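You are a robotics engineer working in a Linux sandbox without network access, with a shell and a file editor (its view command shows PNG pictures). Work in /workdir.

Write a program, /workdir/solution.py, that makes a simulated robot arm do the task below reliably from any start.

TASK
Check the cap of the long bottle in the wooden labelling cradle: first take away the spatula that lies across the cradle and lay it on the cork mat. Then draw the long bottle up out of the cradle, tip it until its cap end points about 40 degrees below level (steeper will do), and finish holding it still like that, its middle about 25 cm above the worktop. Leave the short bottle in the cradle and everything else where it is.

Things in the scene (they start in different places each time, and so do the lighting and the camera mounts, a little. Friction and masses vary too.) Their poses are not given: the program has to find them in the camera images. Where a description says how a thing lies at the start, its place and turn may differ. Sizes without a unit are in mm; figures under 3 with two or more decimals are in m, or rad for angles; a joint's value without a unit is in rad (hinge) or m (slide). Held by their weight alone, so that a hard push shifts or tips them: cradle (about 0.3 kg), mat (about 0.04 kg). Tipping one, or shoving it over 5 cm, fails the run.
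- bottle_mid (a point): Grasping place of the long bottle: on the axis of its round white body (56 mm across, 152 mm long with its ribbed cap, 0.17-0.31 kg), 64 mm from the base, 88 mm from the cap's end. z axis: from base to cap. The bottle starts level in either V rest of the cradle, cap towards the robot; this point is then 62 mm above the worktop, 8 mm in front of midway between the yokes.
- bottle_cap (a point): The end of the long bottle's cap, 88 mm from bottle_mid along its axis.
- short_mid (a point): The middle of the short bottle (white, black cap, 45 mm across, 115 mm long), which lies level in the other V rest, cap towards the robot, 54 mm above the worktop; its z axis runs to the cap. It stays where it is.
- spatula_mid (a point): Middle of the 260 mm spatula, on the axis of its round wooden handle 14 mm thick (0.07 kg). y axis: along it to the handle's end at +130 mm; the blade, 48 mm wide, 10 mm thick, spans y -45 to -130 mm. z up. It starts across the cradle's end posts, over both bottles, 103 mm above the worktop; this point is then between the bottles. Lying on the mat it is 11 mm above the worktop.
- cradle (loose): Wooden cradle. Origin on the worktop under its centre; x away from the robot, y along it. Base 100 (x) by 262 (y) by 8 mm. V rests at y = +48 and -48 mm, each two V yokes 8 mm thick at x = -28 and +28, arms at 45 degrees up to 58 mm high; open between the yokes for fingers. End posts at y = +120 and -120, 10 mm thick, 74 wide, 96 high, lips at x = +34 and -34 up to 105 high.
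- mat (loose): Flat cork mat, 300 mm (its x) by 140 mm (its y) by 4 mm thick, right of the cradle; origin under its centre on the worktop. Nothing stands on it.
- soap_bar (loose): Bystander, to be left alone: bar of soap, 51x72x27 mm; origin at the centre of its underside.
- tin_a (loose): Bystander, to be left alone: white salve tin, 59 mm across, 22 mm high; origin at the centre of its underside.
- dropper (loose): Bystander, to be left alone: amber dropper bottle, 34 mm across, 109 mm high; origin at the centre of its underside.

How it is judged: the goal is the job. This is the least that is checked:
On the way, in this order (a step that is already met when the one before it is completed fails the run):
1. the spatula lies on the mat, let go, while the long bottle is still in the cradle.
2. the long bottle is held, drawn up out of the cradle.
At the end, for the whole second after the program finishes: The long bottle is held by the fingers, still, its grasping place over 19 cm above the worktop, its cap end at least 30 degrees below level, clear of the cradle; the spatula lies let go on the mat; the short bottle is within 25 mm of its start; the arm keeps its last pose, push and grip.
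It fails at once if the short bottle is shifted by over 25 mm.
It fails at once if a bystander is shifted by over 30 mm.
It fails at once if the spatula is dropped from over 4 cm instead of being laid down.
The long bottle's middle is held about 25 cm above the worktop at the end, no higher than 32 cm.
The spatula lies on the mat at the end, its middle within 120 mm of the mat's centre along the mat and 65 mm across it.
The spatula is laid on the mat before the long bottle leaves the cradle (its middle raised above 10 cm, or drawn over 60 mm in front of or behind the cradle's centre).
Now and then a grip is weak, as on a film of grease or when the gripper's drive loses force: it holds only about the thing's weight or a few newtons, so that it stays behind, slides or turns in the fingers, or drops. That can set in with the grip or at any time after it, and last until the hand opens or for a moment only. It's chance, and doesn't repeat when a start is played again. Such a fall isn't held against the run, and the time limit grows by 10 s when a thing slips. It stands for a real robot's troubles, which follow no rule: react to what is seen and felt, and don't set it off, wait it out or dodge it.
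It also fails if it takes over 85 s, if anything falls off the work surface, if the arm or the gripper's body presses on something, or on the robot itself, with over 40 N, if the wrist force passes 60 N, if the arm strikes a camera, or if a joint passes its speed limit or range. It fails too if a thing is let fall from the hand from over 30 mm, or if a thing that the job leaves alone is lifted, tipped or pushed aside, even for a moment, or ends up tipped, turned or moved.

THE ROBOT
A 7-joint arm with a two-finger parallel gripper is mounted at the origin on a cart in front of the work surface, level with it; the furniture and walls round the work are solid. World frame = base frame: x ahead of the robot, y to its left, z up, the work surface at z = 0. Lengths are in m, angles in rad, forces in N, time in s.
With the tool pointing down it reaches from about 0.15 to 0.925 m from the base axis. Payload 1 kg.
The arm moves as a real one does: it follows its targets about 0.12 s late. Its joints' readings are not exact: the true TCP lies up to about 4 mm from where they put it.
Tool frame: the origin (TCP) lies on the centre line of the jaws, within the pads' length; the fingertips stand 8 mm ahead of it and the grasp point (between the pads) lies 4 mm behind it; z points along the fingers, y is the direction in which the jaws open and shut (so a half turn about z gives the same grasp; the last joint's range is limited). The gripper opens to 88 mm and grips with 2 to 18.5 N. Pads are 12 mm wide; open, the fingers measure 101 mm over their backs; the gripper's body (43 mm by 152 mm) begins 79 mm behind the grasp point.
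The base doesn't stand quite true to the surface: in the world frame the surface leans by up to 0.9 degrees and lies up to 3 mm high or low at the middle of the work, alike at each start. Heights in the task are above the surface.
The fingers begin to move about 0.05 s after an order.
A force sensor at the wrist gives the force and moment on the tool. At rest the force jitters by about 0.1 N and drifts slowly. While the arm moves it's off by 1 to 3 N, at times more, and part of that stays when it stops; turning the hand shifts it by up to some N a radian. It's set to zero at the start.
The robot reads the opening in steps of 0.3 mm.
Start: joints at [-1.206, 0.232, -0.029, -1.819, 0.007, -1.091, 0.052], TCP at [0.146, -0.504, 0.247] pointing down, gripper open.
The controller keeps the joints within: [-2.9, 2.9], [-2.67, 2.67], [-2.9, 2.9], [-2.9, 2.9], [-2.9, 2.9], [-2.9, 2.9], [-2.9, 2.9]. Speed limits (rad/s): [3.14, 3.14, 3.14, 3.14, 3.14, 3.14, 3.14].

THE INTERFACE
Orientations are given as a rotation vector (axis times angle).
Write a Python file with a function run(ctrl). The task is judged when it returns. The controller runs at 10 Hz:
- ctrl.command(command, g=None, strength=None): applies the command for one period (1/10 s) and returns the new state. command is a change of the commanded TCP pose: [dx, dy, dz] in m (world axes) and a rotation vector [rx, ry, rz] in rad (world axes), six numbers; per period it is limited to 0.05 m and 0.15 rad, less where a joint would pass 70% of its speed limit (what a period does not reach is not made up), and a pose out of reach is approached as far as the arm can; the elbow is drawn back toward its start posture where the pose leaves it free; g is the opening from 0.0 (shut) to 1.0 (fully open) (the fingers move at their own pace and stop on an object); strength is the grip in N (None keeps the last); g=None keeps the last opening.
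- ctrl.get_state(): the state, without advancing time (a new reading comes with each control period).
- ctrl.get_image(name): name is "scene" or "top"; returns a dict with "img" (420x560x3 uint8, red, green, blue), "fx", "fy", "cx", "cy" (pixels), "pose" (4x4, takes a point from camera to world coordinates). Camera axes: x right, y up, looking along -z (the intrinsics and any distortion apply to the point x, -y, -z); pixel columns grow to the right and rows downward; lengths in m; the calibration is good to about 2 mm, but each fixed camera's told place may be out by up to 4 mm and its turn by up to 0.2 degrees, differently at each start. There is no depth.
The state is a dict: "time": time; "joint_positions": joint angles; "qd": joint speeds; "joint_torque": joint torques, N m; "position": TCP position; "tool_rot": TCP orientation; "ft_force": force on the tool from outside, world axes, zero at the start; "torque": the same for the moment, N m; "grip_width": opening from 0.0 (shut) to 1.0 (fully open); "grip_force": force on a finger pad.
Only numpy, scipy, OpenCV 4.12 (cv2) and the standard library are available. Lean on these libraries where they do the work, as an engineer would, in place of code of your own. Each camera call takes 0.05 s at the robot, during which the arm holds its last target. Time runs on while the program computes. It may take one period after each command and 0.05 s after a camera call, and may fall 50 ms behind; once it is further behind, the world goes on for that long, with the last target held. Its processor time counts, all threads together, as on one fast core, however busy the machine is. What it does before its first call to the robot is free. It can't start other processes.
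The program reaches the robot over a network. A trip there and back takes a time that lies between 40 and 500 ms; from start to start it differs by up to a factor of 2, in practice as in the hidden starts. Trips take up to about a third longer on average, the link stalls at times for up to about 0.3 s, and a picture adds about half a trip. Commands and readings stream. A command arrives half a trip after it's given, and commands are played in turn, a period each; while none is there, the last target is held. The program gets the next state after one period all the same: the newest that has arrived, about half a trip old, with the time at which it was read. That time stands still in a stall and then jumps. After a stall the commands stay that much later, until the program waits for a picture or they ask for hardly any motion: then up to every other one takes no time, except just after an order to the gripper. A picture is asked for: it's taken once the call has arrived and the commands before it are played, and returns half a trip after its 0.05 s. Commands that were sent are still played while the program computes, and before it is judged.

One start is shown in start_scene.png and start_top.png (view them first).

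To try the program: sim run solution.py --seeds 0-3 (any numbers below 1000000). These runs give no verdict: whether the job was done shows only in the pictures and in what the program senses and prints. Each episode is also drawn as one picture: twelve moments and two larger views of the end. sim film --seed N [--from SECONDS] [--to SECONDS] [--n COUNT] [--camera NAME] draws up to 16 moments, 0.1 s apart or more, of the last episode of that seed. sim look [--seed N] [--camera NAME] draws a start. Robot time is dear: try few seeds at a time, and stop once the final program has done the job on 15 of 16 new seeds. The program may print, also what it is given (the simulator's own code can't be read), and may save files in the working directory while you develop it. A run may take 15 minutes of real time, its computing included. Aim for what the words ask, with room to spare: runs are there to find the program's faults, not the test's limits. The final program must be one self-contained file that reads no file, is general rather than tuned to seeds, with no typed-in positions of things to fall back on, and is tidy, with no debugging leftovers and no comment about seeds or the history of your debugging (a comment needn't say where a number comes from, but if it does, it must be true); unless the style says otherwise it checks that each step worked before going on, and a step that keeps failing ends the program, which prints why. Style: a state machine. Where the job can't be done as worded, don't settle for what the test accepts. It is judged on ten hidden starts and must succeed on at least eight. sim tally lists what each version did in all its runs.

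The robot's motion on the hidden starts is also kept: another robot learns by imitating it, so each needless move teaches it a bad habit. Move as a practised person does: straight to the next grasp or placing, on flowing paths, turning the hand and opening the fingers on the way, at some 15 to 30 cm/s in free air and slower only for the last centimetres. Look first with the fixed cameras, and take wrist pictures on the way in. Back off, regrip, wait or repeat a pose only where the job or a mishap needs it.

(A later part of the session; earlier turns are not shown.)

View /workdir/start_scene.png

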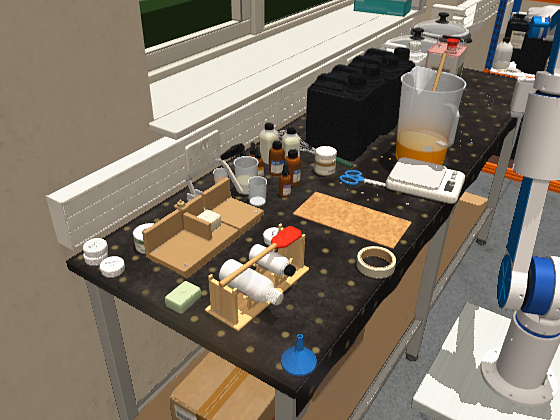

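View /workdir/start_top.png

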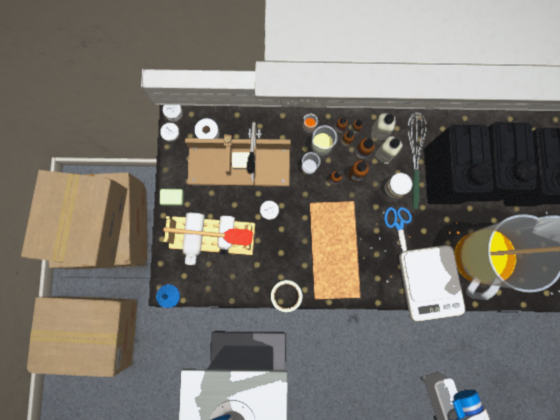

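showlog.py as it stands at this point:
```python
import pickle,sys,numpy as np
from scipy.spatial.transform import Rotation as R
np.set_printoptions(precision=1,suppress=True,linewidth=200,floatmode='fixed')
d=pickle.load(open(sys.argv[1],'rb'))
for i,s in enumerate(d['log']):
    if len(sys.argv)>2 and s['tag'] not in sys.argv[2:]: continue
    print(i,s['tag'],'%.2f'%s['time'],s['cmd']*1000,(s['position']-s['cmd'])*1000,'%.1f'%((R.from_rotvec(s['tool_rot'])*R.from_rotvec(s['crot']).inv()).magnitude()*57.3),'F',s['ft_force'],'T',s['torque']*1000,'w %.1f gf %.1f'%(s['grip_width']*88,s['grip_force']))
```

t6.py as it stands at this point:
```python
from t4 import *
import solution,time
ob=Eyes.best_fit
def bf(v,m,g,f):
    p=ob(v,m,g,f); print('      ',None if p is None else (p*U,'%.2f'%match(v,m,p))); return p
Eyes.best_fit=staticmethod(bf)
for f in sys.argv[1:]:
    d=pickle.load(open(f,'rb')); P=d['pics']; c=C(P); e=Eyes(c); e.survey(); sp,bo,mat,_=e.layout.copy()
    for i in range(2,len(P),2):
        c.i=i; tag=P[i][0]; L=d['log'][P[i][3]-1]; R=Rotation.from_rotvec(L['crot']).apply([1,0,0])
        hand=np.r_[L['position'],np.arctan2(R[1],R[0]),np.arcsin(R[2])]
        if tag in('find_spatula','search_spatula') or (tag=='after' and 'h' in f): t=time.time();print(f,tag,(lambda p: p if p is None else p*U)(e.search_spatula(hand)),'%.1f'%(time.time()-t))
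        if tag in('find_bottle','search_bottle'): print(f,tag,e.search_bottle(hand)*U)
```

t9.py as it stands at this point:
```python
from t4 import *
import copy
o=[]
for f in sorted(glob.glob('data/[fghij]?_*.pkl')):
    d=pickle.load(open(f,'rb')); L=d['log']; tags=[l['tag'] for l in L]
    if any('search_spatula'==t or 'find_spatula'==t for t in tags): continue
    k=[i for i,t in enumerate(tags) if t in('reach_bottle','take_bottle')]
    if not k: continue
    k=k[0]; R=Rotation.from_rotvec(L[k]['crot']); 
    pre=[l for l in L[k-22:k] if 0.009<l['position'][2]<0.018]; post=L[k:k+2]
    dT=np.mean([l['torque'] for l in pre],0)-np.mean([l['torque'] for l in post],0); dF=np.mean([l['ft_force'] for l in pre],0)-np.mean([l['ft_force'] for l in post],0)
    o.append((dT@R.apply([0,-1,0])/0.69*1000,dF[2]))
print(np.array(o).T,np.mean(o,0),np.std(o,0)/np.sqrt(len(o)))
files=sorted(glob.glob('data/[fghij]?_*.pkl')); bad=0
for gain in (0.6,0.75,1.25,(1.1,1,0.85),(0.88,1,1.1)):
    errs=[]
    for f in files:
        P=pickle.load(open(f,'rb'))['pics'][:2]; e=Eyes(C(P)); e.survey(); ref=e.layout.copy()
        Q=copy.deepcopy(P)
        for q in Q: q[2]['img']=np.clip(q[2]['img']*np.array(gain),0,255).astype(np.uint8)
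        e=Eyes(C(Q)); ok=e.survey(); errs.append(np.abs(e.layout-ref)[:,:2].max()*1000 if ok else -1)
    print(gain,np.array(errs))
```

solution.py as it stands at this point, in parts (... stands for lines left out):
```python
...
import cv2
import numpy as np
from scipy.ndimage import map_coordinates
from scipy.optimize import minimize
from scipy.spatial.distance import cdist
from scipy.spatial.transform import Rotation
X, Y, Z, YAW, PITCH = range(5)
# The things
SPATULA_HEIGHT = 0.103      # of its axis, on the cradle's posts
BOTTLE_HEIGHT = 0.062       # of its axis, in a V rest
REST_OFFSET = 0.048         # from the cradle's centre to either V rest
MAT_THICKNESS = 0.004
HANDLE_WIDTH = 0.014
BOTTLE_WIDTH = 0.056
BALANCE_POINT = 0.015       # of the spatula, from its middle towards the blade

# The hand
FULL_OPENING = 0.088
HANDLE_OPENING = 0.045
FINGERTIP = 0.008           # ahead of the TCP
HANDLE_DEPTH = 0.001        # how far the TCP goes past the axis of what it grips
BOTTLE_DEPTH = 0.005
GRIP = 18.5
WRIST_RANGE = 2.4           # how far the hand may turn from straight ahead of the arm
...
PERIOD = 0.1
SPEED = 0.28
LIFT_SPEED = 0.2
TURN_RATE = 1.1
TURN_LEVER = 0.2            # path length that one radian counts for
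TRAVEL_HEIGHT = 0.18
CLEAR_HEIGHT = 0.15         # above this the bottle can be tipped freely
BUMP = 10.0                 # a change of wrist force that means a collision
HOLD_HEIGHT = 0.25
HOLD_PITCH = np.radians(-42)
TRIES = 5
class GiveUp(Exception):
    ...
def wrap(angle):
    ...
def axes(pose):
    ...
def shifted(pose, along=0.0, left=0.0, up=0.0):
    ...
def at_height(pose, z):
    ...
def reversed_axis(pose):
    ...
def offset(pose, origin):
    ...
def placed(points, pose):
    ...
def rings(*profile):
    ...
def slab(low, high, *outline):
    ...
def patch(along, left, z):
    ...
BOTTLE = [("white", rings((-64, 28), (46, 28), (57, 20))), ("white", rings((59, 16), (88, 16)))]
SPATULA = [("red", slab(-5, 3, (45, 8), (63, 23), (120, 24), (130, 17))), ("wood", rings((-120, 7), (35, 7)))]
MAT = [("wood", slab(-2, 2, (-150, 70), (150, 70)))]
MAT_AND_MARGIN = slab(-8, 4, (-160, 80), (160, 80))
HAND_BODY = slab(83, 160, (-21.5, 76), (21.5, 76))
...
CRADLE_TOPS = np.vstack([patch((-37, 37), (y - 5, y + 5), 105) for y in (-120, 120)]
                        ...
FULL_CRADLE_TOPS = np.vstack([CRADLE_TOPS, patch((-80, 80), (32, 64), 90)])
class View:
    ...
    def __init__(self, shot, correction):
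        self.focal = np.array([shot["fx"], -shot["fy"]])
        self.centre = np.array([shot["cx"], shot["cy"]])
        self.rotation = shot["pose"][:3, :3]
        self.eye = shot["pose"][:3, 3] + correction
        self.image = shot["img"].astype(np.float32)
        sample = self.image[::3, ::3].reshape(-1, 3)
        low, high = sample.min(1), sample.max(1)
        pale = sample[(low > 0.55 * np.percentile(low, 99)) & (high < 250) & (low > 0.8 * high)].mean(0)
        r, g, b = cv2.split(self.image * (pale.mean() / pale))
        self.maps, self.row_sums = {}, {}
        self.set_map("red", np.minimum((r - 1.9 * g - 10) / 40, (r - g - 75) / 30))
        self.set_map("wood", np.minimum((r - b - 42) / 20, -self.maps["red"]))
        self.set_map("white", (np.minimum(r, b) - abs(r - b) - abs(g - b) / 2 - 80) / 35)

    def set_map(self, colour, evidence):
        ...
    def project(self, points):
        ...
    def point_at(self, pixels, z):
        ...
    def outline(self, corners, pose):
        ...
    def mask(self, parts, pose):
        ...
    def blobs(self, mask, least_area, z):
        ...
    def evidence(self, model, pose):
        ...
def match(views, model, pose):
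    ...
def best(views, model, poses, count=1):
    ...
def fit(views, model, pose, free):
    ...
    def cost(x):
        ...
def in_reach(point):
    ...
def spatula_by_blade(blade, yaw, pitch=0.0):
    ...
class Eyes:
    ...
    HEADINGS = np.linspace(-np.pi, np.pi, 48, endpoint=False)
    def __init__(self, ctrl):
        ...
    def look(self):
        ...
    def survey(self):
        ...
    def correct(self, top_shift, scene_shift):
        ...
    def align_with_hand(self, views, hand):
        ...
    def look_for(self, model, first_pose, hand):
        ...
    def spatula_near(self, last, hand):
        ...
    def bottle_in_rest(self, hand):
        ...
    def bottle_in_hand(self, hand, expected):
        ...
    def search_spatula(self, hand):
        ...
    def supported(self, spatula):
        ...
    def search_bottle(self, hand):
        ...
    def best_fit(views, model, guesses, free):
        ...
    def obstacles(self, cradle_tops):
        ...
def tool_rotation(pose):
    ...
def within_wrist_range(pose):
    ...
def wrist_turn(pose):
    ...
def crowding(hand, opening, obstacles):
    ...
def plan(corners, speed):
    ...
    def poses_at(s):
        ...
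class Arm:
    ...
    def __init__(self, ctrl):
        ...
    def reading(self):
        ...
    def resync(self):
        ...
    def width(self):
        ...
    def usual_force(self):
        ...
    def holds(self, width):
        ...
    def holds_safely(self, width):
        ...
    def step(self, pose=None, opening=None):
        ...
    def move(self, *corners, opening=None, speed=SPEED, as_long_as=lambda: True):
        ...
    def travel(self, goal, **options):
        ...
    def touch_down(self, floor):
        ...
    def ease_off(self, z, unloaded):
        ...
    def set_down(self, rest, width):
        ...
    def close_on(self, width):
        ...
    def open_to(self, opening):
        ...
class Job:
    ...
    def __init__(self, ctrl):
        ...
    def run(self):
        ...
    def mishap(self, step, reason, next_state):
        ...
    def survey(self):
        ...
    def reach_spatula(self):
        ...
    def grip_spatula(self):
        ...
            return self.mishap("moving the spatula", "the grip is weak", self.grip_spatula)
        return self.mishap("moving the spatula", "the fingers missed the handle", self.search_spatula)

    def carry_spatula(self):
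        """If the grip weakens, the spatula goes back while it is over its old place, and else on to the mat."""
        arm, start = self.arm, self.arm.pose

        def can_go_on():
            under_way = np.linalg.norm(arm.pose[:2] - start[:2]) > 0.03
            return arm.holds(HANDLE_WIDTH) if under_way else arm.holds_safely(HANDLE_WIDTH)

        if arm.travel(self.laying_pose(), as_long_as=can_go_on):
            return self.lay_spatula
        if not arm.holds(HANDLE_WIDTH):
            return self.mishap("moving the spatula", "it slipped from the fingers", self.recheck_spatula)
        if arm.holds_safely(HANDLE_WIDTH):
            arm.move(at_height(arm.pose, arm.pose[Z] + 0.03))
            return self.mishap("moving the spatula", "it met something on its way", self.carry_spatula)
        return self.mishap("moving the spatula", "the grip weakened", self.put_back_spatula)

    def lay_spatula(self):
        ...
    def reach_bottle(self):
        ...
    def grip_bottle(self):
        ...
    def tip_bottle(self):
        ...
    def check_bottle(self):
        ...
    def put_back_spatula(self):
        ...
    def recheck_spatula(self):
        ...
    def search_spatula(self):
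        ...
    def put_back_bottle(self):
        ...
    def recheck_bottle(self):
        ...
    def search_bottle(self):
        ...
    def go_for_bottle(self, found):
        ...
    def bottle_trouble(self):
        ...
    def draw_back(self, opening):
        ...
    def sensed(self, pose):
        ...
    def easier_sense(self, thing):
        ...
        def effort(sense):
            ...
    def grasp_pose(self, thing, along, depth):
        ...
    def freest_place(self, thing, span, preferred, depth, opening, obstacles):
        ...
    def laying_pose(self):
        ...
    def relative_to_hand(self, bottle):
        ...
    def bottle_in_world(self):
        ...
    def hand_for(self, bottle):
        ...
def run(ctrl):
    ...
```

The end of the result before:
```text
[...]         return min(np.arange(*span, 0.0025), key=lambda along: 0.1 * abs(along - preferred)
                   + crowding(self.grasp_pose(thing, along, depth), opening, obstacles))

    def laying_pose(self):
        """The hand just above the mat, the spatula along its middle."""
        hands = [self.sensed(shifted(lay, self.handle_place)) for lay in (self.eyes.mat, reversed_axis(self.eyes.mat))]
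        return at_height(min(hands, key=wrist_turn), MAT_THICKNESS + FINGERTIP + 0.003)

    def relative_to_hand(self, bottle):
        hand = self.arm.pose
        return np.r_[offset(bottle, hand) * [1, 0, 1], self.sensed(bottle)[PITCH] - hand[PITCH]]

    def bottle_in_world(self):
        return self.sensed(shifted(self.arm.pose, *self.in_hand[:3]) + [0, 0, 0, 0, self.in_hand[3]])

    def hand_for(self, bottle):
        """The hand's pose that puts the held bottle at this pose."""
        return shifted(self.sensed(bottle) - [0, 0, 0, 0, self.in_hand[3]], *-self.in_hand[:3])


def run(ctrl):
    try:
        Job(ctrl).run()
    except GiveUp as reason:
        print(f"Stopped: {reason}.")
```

```bash
cd /workdir; python3 showlog.py data/i1_216.pkl grip_spatula carry_spatula | cut -c1-150 | head -14
python3 - <<'E'
import pickle,glob,numpy as np
o=[]
for f in sorted(glob.glob('data/[fghij]?_*.pkl')):
    r=[]
    for p in pickle.load(open(f,'rb'))['pics'][:2]:
        s=p[2]['img'][::3,::3].reshape(-1,3).astype(float); lo,hi=s.min(1),s.max(1)
        r.append(s[(lo>0.55*np.percentile(lo,99))&(hi<250)&(lo>0.8*hi)].mean())
    o.append(r)
print(np.round(o).T)
s=open('solution.py').read()
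def rep(a,b):
    global s
    assert s.count(a)==1,(s.count(a),a)
    s=s.replace(a,b)
rep("BALANCE_POINT = 0.015 ","BALANCE_POINT = 0.023 ")
rep("        r, g, b = cv2.split(self.image * (pale.mean() / pale))\n","        r, g, b = cv2.split(self.image * (195 / pale))      # evens out the light's colour and strength\n")
rep('''        def can_go_on():
            under_way = np.linalg.norm(arm.pose[:2] - start[:2]) > 0.03
            return arm.holds(HANDLE_WIDTH) if under_way else arm.holds_safely(HANDLE_WIDTH)
''','''        def carried():
            return np.linalg.norm(arm.pose[:2] - start[:2])

        def can_go_on():
            return arm.holds(HANDLE_WIDTH) if carried() > 0.03 else arm.holds_safely(HANDLE_WIDTH)
''')
rep('''        if arm.holds_safely(HANDLE_WIDTH):
            arm.move(at_height(arm.pose, arm.pose[Z] + 0.03))
            return self.mishap("moving the spatula", "it met something on its way", self.carry_spatula)
        return self.mishap("moving the spatula", "the grip weakened", self.put_back_spatula)
''','''        if carried() < 0.06 and not arm.holds_safely(HANDLE_WIDTH):
            return self.mishap("moving the spatula", "the grip weakened", self.put_back_spatula)
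        arm.move(at_height(arm.pose, arm.pose[Z] + 0.03))
        return self.mishap("moving the spatula", "it met something on its way", self.carry_spatula)
''')
open('solution.py','w').write(s)
E
python3 t9.py | tail -5; python3 t6.py data/h2*.pkl data/i2*.pkl data/f2*.pkl data/j[24]*.pkl data/h3*.pkl data/i3*.pkl | grep -v '^  ' | cut -c1-110; sed -n 318,520p solution.py
```

```text
32 grip_spatula 3.84 [523.2 -43.0 102.0] [ 0.0 -0.6 14.2] 0.1 F [-0.3 -0.4  0.7] T [ 9.9 11.3  9.2] w 44.9 gf 0.0
33 grip_spatula 3.94 [523.2 -43.0 102.0] [-0.0 -0.8  7.5] 0.1 F [ 0.9 -0.4  0.2] T [ 15.0  -3.7 -15.0] w 44.9 gf 0.0
34 grip_spatula 4.04 [523.2 -43.0 102.0] [ 0.0 -0.8  3.1] 0.1 F [0.5 0.5 0.1] T [13.7 -2.7  7.6] w 44.9 gf 0.0
35 grip_spatula 4.15 [523.2 -43.0 102.0] [-0.1 -0.7  1.1] 0.1 F [ 0.4 -0.1 -0.1] T [  9.9  12.7 -11.3] w 33.6 gf 0.0
36 grip_spatula 4.25 [523.2 -43.0 102.0] [-0.5 -0.6  0.6] 0.1 F [ 0.5 -0.0  0.3] T [  5.4 -27.9  -8.0] w 15.6 gf 0.1
37 grip_spatula 4.34 [523.2 -43.0 102.0] [-0.8 -0.6  0.6] 0.1 F [ 0.5 -0.1  0.5] T [-4.5  3.7 -4.1] w 12.6 gf 18.5
38 carry_spatula 4.45 [523.2 -43.0 106.1] [-0.8 -0.6 -3.6] 0.1 F [0.1 0.0 0.6] T [ 2.5 59.3 -0.6] w 12.6 gf 18.5
39 carry_spatula 4.54 [523.2 -43.0 114.6] [ -0.5  -0.6 -12.1] 0.1 F [0.3 0.2 0.3] T [ 4.7 32.9 -2.0] w 13.3 gf 2.1
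40 carry_spatula 4.65 [523.2 -43.0 127.4] [ -0.3  -0.5 -24.9] 0.1 F [ 0.2  0.1 -0.5] T [-4.9 -3.4 -4.8] w 13.3 gf 2.0
41 carry_spatula 4.75 [523.4 -45.3 144.2] [ -0.5   2.0 -40.7] 0.1 F [ 0.3  0.1 -0.9] T [  5.0 -10.4   0.4] w 13.3 gf 2.0
42 carry_spatula 4.84 [523.4 -46.7 154.2] [ -0.8   3.3 -46.0] 0.7 F [ 0.5  0.1 -0.3] T [-13.6  -2.3  -1.9] w 13.3 gf 1.9
43 carry_spatula 4.95 [523.5 -47.2 158.4] [ -0.2   3.7 -38.5] 1.0 F [ 0.1  0.5 -0.1] T [  6.7  -3.8 -14.7] w 2.3 gf 0.0
53 grip_spatula 6.64 [517.8 -41.5 102.0] [ 0.7 -1.2  7.9] 0.2 F [ 0.1  0.4 -0.2] T [ 1.8 -2.6  5.7] w 44.9 gf 0.0
54 grip_spatula 6.74 [517.8 -41.5 102.0] [ 0.3 -0.7  3.5] 0.1 F [ 0.2  0.6 -0.2] T [ -1.5  -6.4 -20.4] w 44.9 gf 0.0
[[212. 207. 213. 213. 215. 209. 210. 212. 212. 213. 215. 216. 188. 213.
  216. 216. 188. 214. 208. 216.]
 [208. 204. 207. 206. 203. 195. 184. 195. 207. 208. 196. 194. 189. 208.
  209. 205. 189. 210. 209. 205.]]
0.6 [0.2 0.1 0.2 0.2 0.2 0.  0.2 0.1 0.2 0.2 0.2 0.1 0.1 0.2 0.2 0.1 0.1 0.1 0.2 0.1]
0.75 [0.2 0.1 0.1 0.2 0.2 0.1 0.1 0.2 0.1 0.3 0.1 0.2 0.3 0.3 0.1 0.  0.3 0.1 0.1 0. ]
1.25 [1.7 1.3 0.3 1.1 1.  0.3 0.9 0.8 0.7 0.6 0.3 0.4 0.6 0.6 0.7 0.7 0.6 0.6 1.8 0.7]
(1.1, 1, 0.85) [0.6 0.4 0.4 1.8 0.4 0.2 0.4 0.5 0.3 0.6 0.5 0.3 0.7 0.6 0.2 0.2 0.7 1.7 0.6 0.2]
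(0.88, 1, 1.1) [ 0.6  0.7  0.2 14.1  0.2  0.3  0.5  0.6  0.4  0.3  0.2  0.2  0.2  0.3  0.5  0.5  0.2  0.2  0.3  0.5]
data/h2_060.pkl search_spatula [ 587.6 -247.3    8.5  -18.2    0. ] 0.7
data/h2_060.pkl after None 0.1
data/i2_060.pkl search_spatula [ 587.6 -247.3    8.4  -18.2    0. ] 0.7
data/f2_402.pkl find_spatula [ 518.  -141.8   62.9 -104.3  -29.3] 0.7
data/j2_247.pkl search_spatula [521.7  44.2  92.8 -86.5   8.8] 0.8
data/j4_349.pkl search_spatula [ 507.3 -210.2   18.2  -24.2   -6.6] 0.8
data/j4_349.pkl search_spatula [ 506.4 -209.8   19.1  -24.    -6.1] 0.8
data/j4_349.pkl search_spatula [ 506.6 -209.8   19.1  -24.1   -6.1] 0.7
data/j4_349.pkl search_spatula [ 506.4 -209.7   18.9  -24.    -6.1] 0.8
data/h3_272.pkl search_bottle [ 676.1   66.6   59.1 -182.4   -6.5]
data/h3_272.pkl after [ 526.  -322.2    5.9    0.6    0. ] 0.7
data/i3_330.pkl search_bottle [ 483.2   -1.7   43.6 -188.7  -20.7]
        fits = [fit(views, BOTTLE, guess, (X, Y, Z, PITCH)) for guess in [expected] + best(views, BOTTLE, guesses)]
        return fits[1] if match(views, BOTTLE, fits[1]) > match(views, BOTTLE, fits[0]) + 0.02 else fits[0]

    def search_spatula(self, hand):
        """The spatula's pose wherever it has fallen, or None."""
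        views = top, scene = self.look_for(SPATULA, self.first_spatula, hand)
        scene.set_map("red", np.maximum(scene.maps["red"], -0.15))      # the cradle may hide the blade
        for view in views:      # wood counts for the handle only where it is thin, and little on the cork
            wood = np.maximum(view.maps["wood"] + 0.3, 0)
            thin = cv2.morphologyEx(wood, cv2.MORPH_TOPHAT, np.ones((11, 11)))
            view.set_map("wood", thin * np.where(view.mask([MAT_AND_MARGIN], self.mat), 0.25, 1) - 0.3)
        flat, leaning = [], []
        for blade in filter(in_reach, top.blobs(top.maps["red"] > 0, 0.001, 0.05)):
            pixel = top.project(blade)
            flat += [spatula_by_blade(top.point_at(pixel, HANDLE_WIDTH / 2), yaw) for yaw in self.HEADINGS]
            for level in best([top], SPATULA, [spatula_by_blade(blade, yaw) for yaw in self.HEADINGS], 3):
                leaning += [spatula_by_blade(top.point_at(pixel, z), level[YAW], np.arcsin((z - end) / 0.22))
                            for z in np.arange(0.005, 0.12, 0.015) for end in np.arange(0.007, 0.16, 0.018)]
        flat = self.best_fit(views, SPATULA, flat, (X, Y, Z, YAW))
        leaning = self.best_fit(views, SPATULA, list(filter(self.supported, leaning)), range(5))
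        if flat is None or flat[Z] > 0.015:
            return leaning
        plainly_leans = leaning is not None and match(views, SPATULA, leaning) > match(views, SPATULA, flat) + 0.04
        return leaning if plainly_leans else flat

    def supported(self, spatula):
        """Whether it could lie like this: all of it low, or else some of it on the cradle."""
        points = np.array([shifted(spatula, along)[:3] for along in np.linspace(-0.13, 0.13, 20)])
        return points[:, Z].max() < 0.06 or cdist(points, placed(FULL_CRADLE_TOPS, self.cradle)).min() < 0.025

    def search_bottle(self, hand):
        """The long bottle's pose wherever it has fallen, or None."""
        views = top, _ = self.look_for(BOTTLE, self.first_bottle, hand)
        solid = cv2.erode((top.maps["white"] > 0).astype(np.uint8), np.ones((9, 9)))
        guesses = []
        for spot in filter(in_reach, top.blobs(solid, 0.0003, 0.06)):
            levels = [np.r_[spot, yaw, 0.0] for yaw in self.HEADINGS[::2]]
            for level in best([top], BOTTLE, levels, 4):
                guesses += [np.r_[top.point_at(top.project(spot), z), level[YAW], pitch]
                            for z in (0.028, 0.06, 0.09, 0.12) for pitch in (-0.8, -0.4, 0.0, 0.4, 0.8)]
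        return self.best_fit(views, BOTTLE, guesses, range(5))

    @staticmethod
    def best_fit(views, model, guesses, free):
        fits = [fit(views, model, guess, free) for guess in best(views, model, guesses, 3)]
        fits = [pose for pose in fits if -0.015 < pose[Z] < 0.16 and match(views[:1], model[:1], pose) > 0.45]
        return best(views, model, fits)[0] if fits else None

    def obstacles(self, cradle_tops):
        """Points on top of the cradle's parts and of all that stands about, which is taken to be tall."""
        top = self.first_views[0]
        things = np.maximum(top.maps["white"], np.maximum(top.maps["wood"], top.maps["red"])) > 0
        things &= top.mask([slab(0, 110, (-150, 90), (150, 90))], self.cradle + [0, 0, 0, np.pi / 2, 0]) == 0
        things &= top.mask([MAT_AND_MARGIN], self.mat) == 0
        things = cv2.morphologyEx(cv2.morphologyEx(things.astype(np.uint8), cv2.MORPH_CLOSE, np.ones((3, 3))),
                                  cv2.MORPH_OPEN, np.ones((8, 8)))
        clutter = top.point_at(2 * np.argwhere(things[::2, ::2])[:, ::-1], 0.05)
        clutter[:, Z] = 0.13
        return np.vstack([placed(cradle_tops, self.cradle), clutter])


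# ---------------------------------------------------------------- motion

def tool_rotation(pose):
    return Rotation.from_matrix(axes(pose) * [1, -1, -1])


def within_wrist_range(pose):
    """The same pose, its yaw counted from the direction in which the arm points."""
    bearing = np.arctan2(pose[Y], pose[X])
    return np.r_[pose[:3], bearing + wrap(pose[YAW] - bearing), pose[PITCH]]


def wrist_turn(pose):
    return abs(wrap(pose[YAW] - np.arctan2(pose[Y], pose[X])))


def crowding(hand, opening, obstacles):
    """By how much the fingers and the hand's body, coming down to this pose, lack room among the obstacles."""
    near = obstacles[np.linalg.norm(obstacles[:, :2] - hand[:2], axis=1) < 0.18]
    finger = 500 * opening + 3
    lack = 0.0
    for part in (patch((-6, 6), (finger, finger), -8), patch((-6, 6), (-finger, -finger), -8),
                 patch((-22, 22), (-76, 76), 83)):
        points = placed(part, hand)
        in_the_way = near[:, Z] > points[:, Z:] - 0.005
        lack += 0.012 - cdist(points[:, :2], near[:, :2]).min(where=in_the_way, initial=0.012)
    return lack


def plan(corners, speed):
    """Poses, one for each period, along the polyline with its corners rounded."""
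    scale = np.array([1, 1, 1, TURN_LEVER, TURN_LEVER])
    points = [corners[0] * scale]
    for corner in corners[1:]:
        if np.linalg.norm(corner * scale - points[-1]) > 1e-4:
            points.append(corner * scale)
    if len(points) == 1:
        return []
    curve, t = [points[0]], np.linspace(0, 1, 25)[:, None]
    for i in range(1, len(points) - 1):
        before, corner, after = points[i - 1:i + 2]
        entry, leave = (corner + (end - corner) * min(0.7 if outer else 0.45, 0.09 / np.linalg.norm(end - corner))
                        for end, outer in ((before, i == 1), (after, i == len(points) - 2)))
        curve.extend((1 - t) ** 2 * entry + 2 * t * (1 - t) * corner + t ** 2 * leave)
    curve = np.array(curve + [points[-1]])
    arc = np.r_[0, np.cumsum(np.linalg.norm(np.diff(curve, axis=0), axis=1))]

    def poses_at(s):
        return np.column_stack([np.interp(s, arc, column) for column in curve.T]) / scale

    s = np.linspace(0, arc[-1], 300)
    rate = np.gradient(poses_at(s), s, axis=0)
    limit = 1 / np.maximum(np.linalg.norm(rate[:, :3], axis=1) / speed,
                           np.linalg.norm(rate[:, 3:], axis=1) / TURN_RATE)
    v = np.minimum.reduce([limit, np.sqrt(0.02 ** 2 + 0.9 * s), np.sqrt(0.015 ** 2 + 0.5 * (arc[-1] - s))])
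    times = np.r_[0, np.cumsum(2 * np.diff(s) / (v[1:] + v[:-1]))]
    ticks = np.linspace(0, times[-1], int(np.ceil(times[-1] / PERIOD)) + 1)[1:]
    return poses_at(np.interp(ticks, times, s))


class Arm:
    """Streams poses to the robot and keeps the pose last commanded."""

    def __init__(self, ctrl):
        self.ctrl = ctrl
        self.state = ctrl.get_state()
        self.pose, self.rotation = self.reading()
        self.forces = [self.state["ft_force"]]
        self.weak_periods = 0       # for how long the pads have not pressed firmly

    def reading(self):
        """The pose and the rotation as the joints give them."""
        rotation = Rotation.from_rotvec(self.state["tool_rot"])
        x, y, z = rotation.apply([1, 0, 0])
        return within_wrist_range(np.r_[self.state["position"], np.arctan2(y, x), np.arcsin(z)]), rotation

    def resync(self):
        """With the arm at rest: if it has not got to where it was sent, go on from where it is."""
        self.state = self.ctrl.get_state()
        pose, rotation = self.reading()
        if np.any(abs(pose - self.pose) > [0.004, 0.004, 0.004, 0.03, 0.03]):
            self.pose, self.rotation = pose, rotation

    @property
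    def width(self):
        return self.state["grip_width"] * FULL_OPENING

    def usual_force(self):
        return np.median(self.forces[-9:], axis=0)

    def holds(self, width):
        return abs(self.width - width) < 0.005

    def holds_safely(self, width):
        """Neither is the thing sliding off the pads, nor has the grip lost its force."""
        return self.holds(width) and self.width > width - 0.0035 and self.weak_periods < 3

    def step(self, pose=None, opening=None):
        pose = self.pose if pose is None else pose
        rotation = tool_rotation(pose)
        change = np.r_[pose[:3] - self.pose[:3], (rotation * self.rotation.inv()).as_rotvec()]
        self.state = self.ctrl.command(change, None if opening is None else opening / FULL_OPENING, GRIP)
        self.pose, self.rotation = pose, rotation
        self.forces.append(self.state["ft_force"])
        self.weak_periods = 0 if self.state["grip_force"] > 0.6 * GRIP else self.weak_periods + 1

    def move(self, *corners, opening=None, speed=SPEED, as_long_as=lambda: True):
        """Flow through the corners. False if it bumped into something or the condition ceased."""
        for pose in plan([self.pose, *corners], speed):
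            stride = pose - self.pose
            self.step(pose, opening)
            if np.linalg.norm(self.forces[-1] - self.usual_force()) > BUMP:
                back = np.r_[self.state["position"], pose[3:]]
                for retreat in np.linspace(pose, back, 2 + int(np.linalg.norm(back - pose) / 0.03))[1:]:
                    self.step(retreat)
                return False
            if not as_long_as():
                if stride[Z] > -0.001:      # brake gently, unless on the way down
                    for share in (0.6, 0.25):
                        self.step(self.pose + share * stride)
                return False
        return True

    def travel(self, goal, **options):
        """Go up, across and down to the goal, turning the hand while it is up; or straight, if it is over it."""
        if np.all(abs(goal - self.pose) < [0.015, 0.015, np.inf, 0.1, 0.2]):
            return self.move(goal, **options)
        height = max(TRAVEL_HEIGHT, goal[Z] + 0.06)
        return self.move(at_height(self.pose, max(height, self.pose[Z])), at_height(goal, height), goal, **options)

    def touch_down(self, floor):
        """Creep down, no lower than floor, and rest just clear of what is met. False if nothing is.

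        The command is kept within a few mm of the last reading, which bounds the push whatever the delay.
        """
        unloaded = self.usual_force()[Z]
        for _ in range(80):
            reached = self.state["position"][Z]
            if self.forces[-1][Z] - unloaded > 2.5:
                self.ease_off(reached + 0.002, unloaded)
                return True
            if reached < floor + 0.0015:
```

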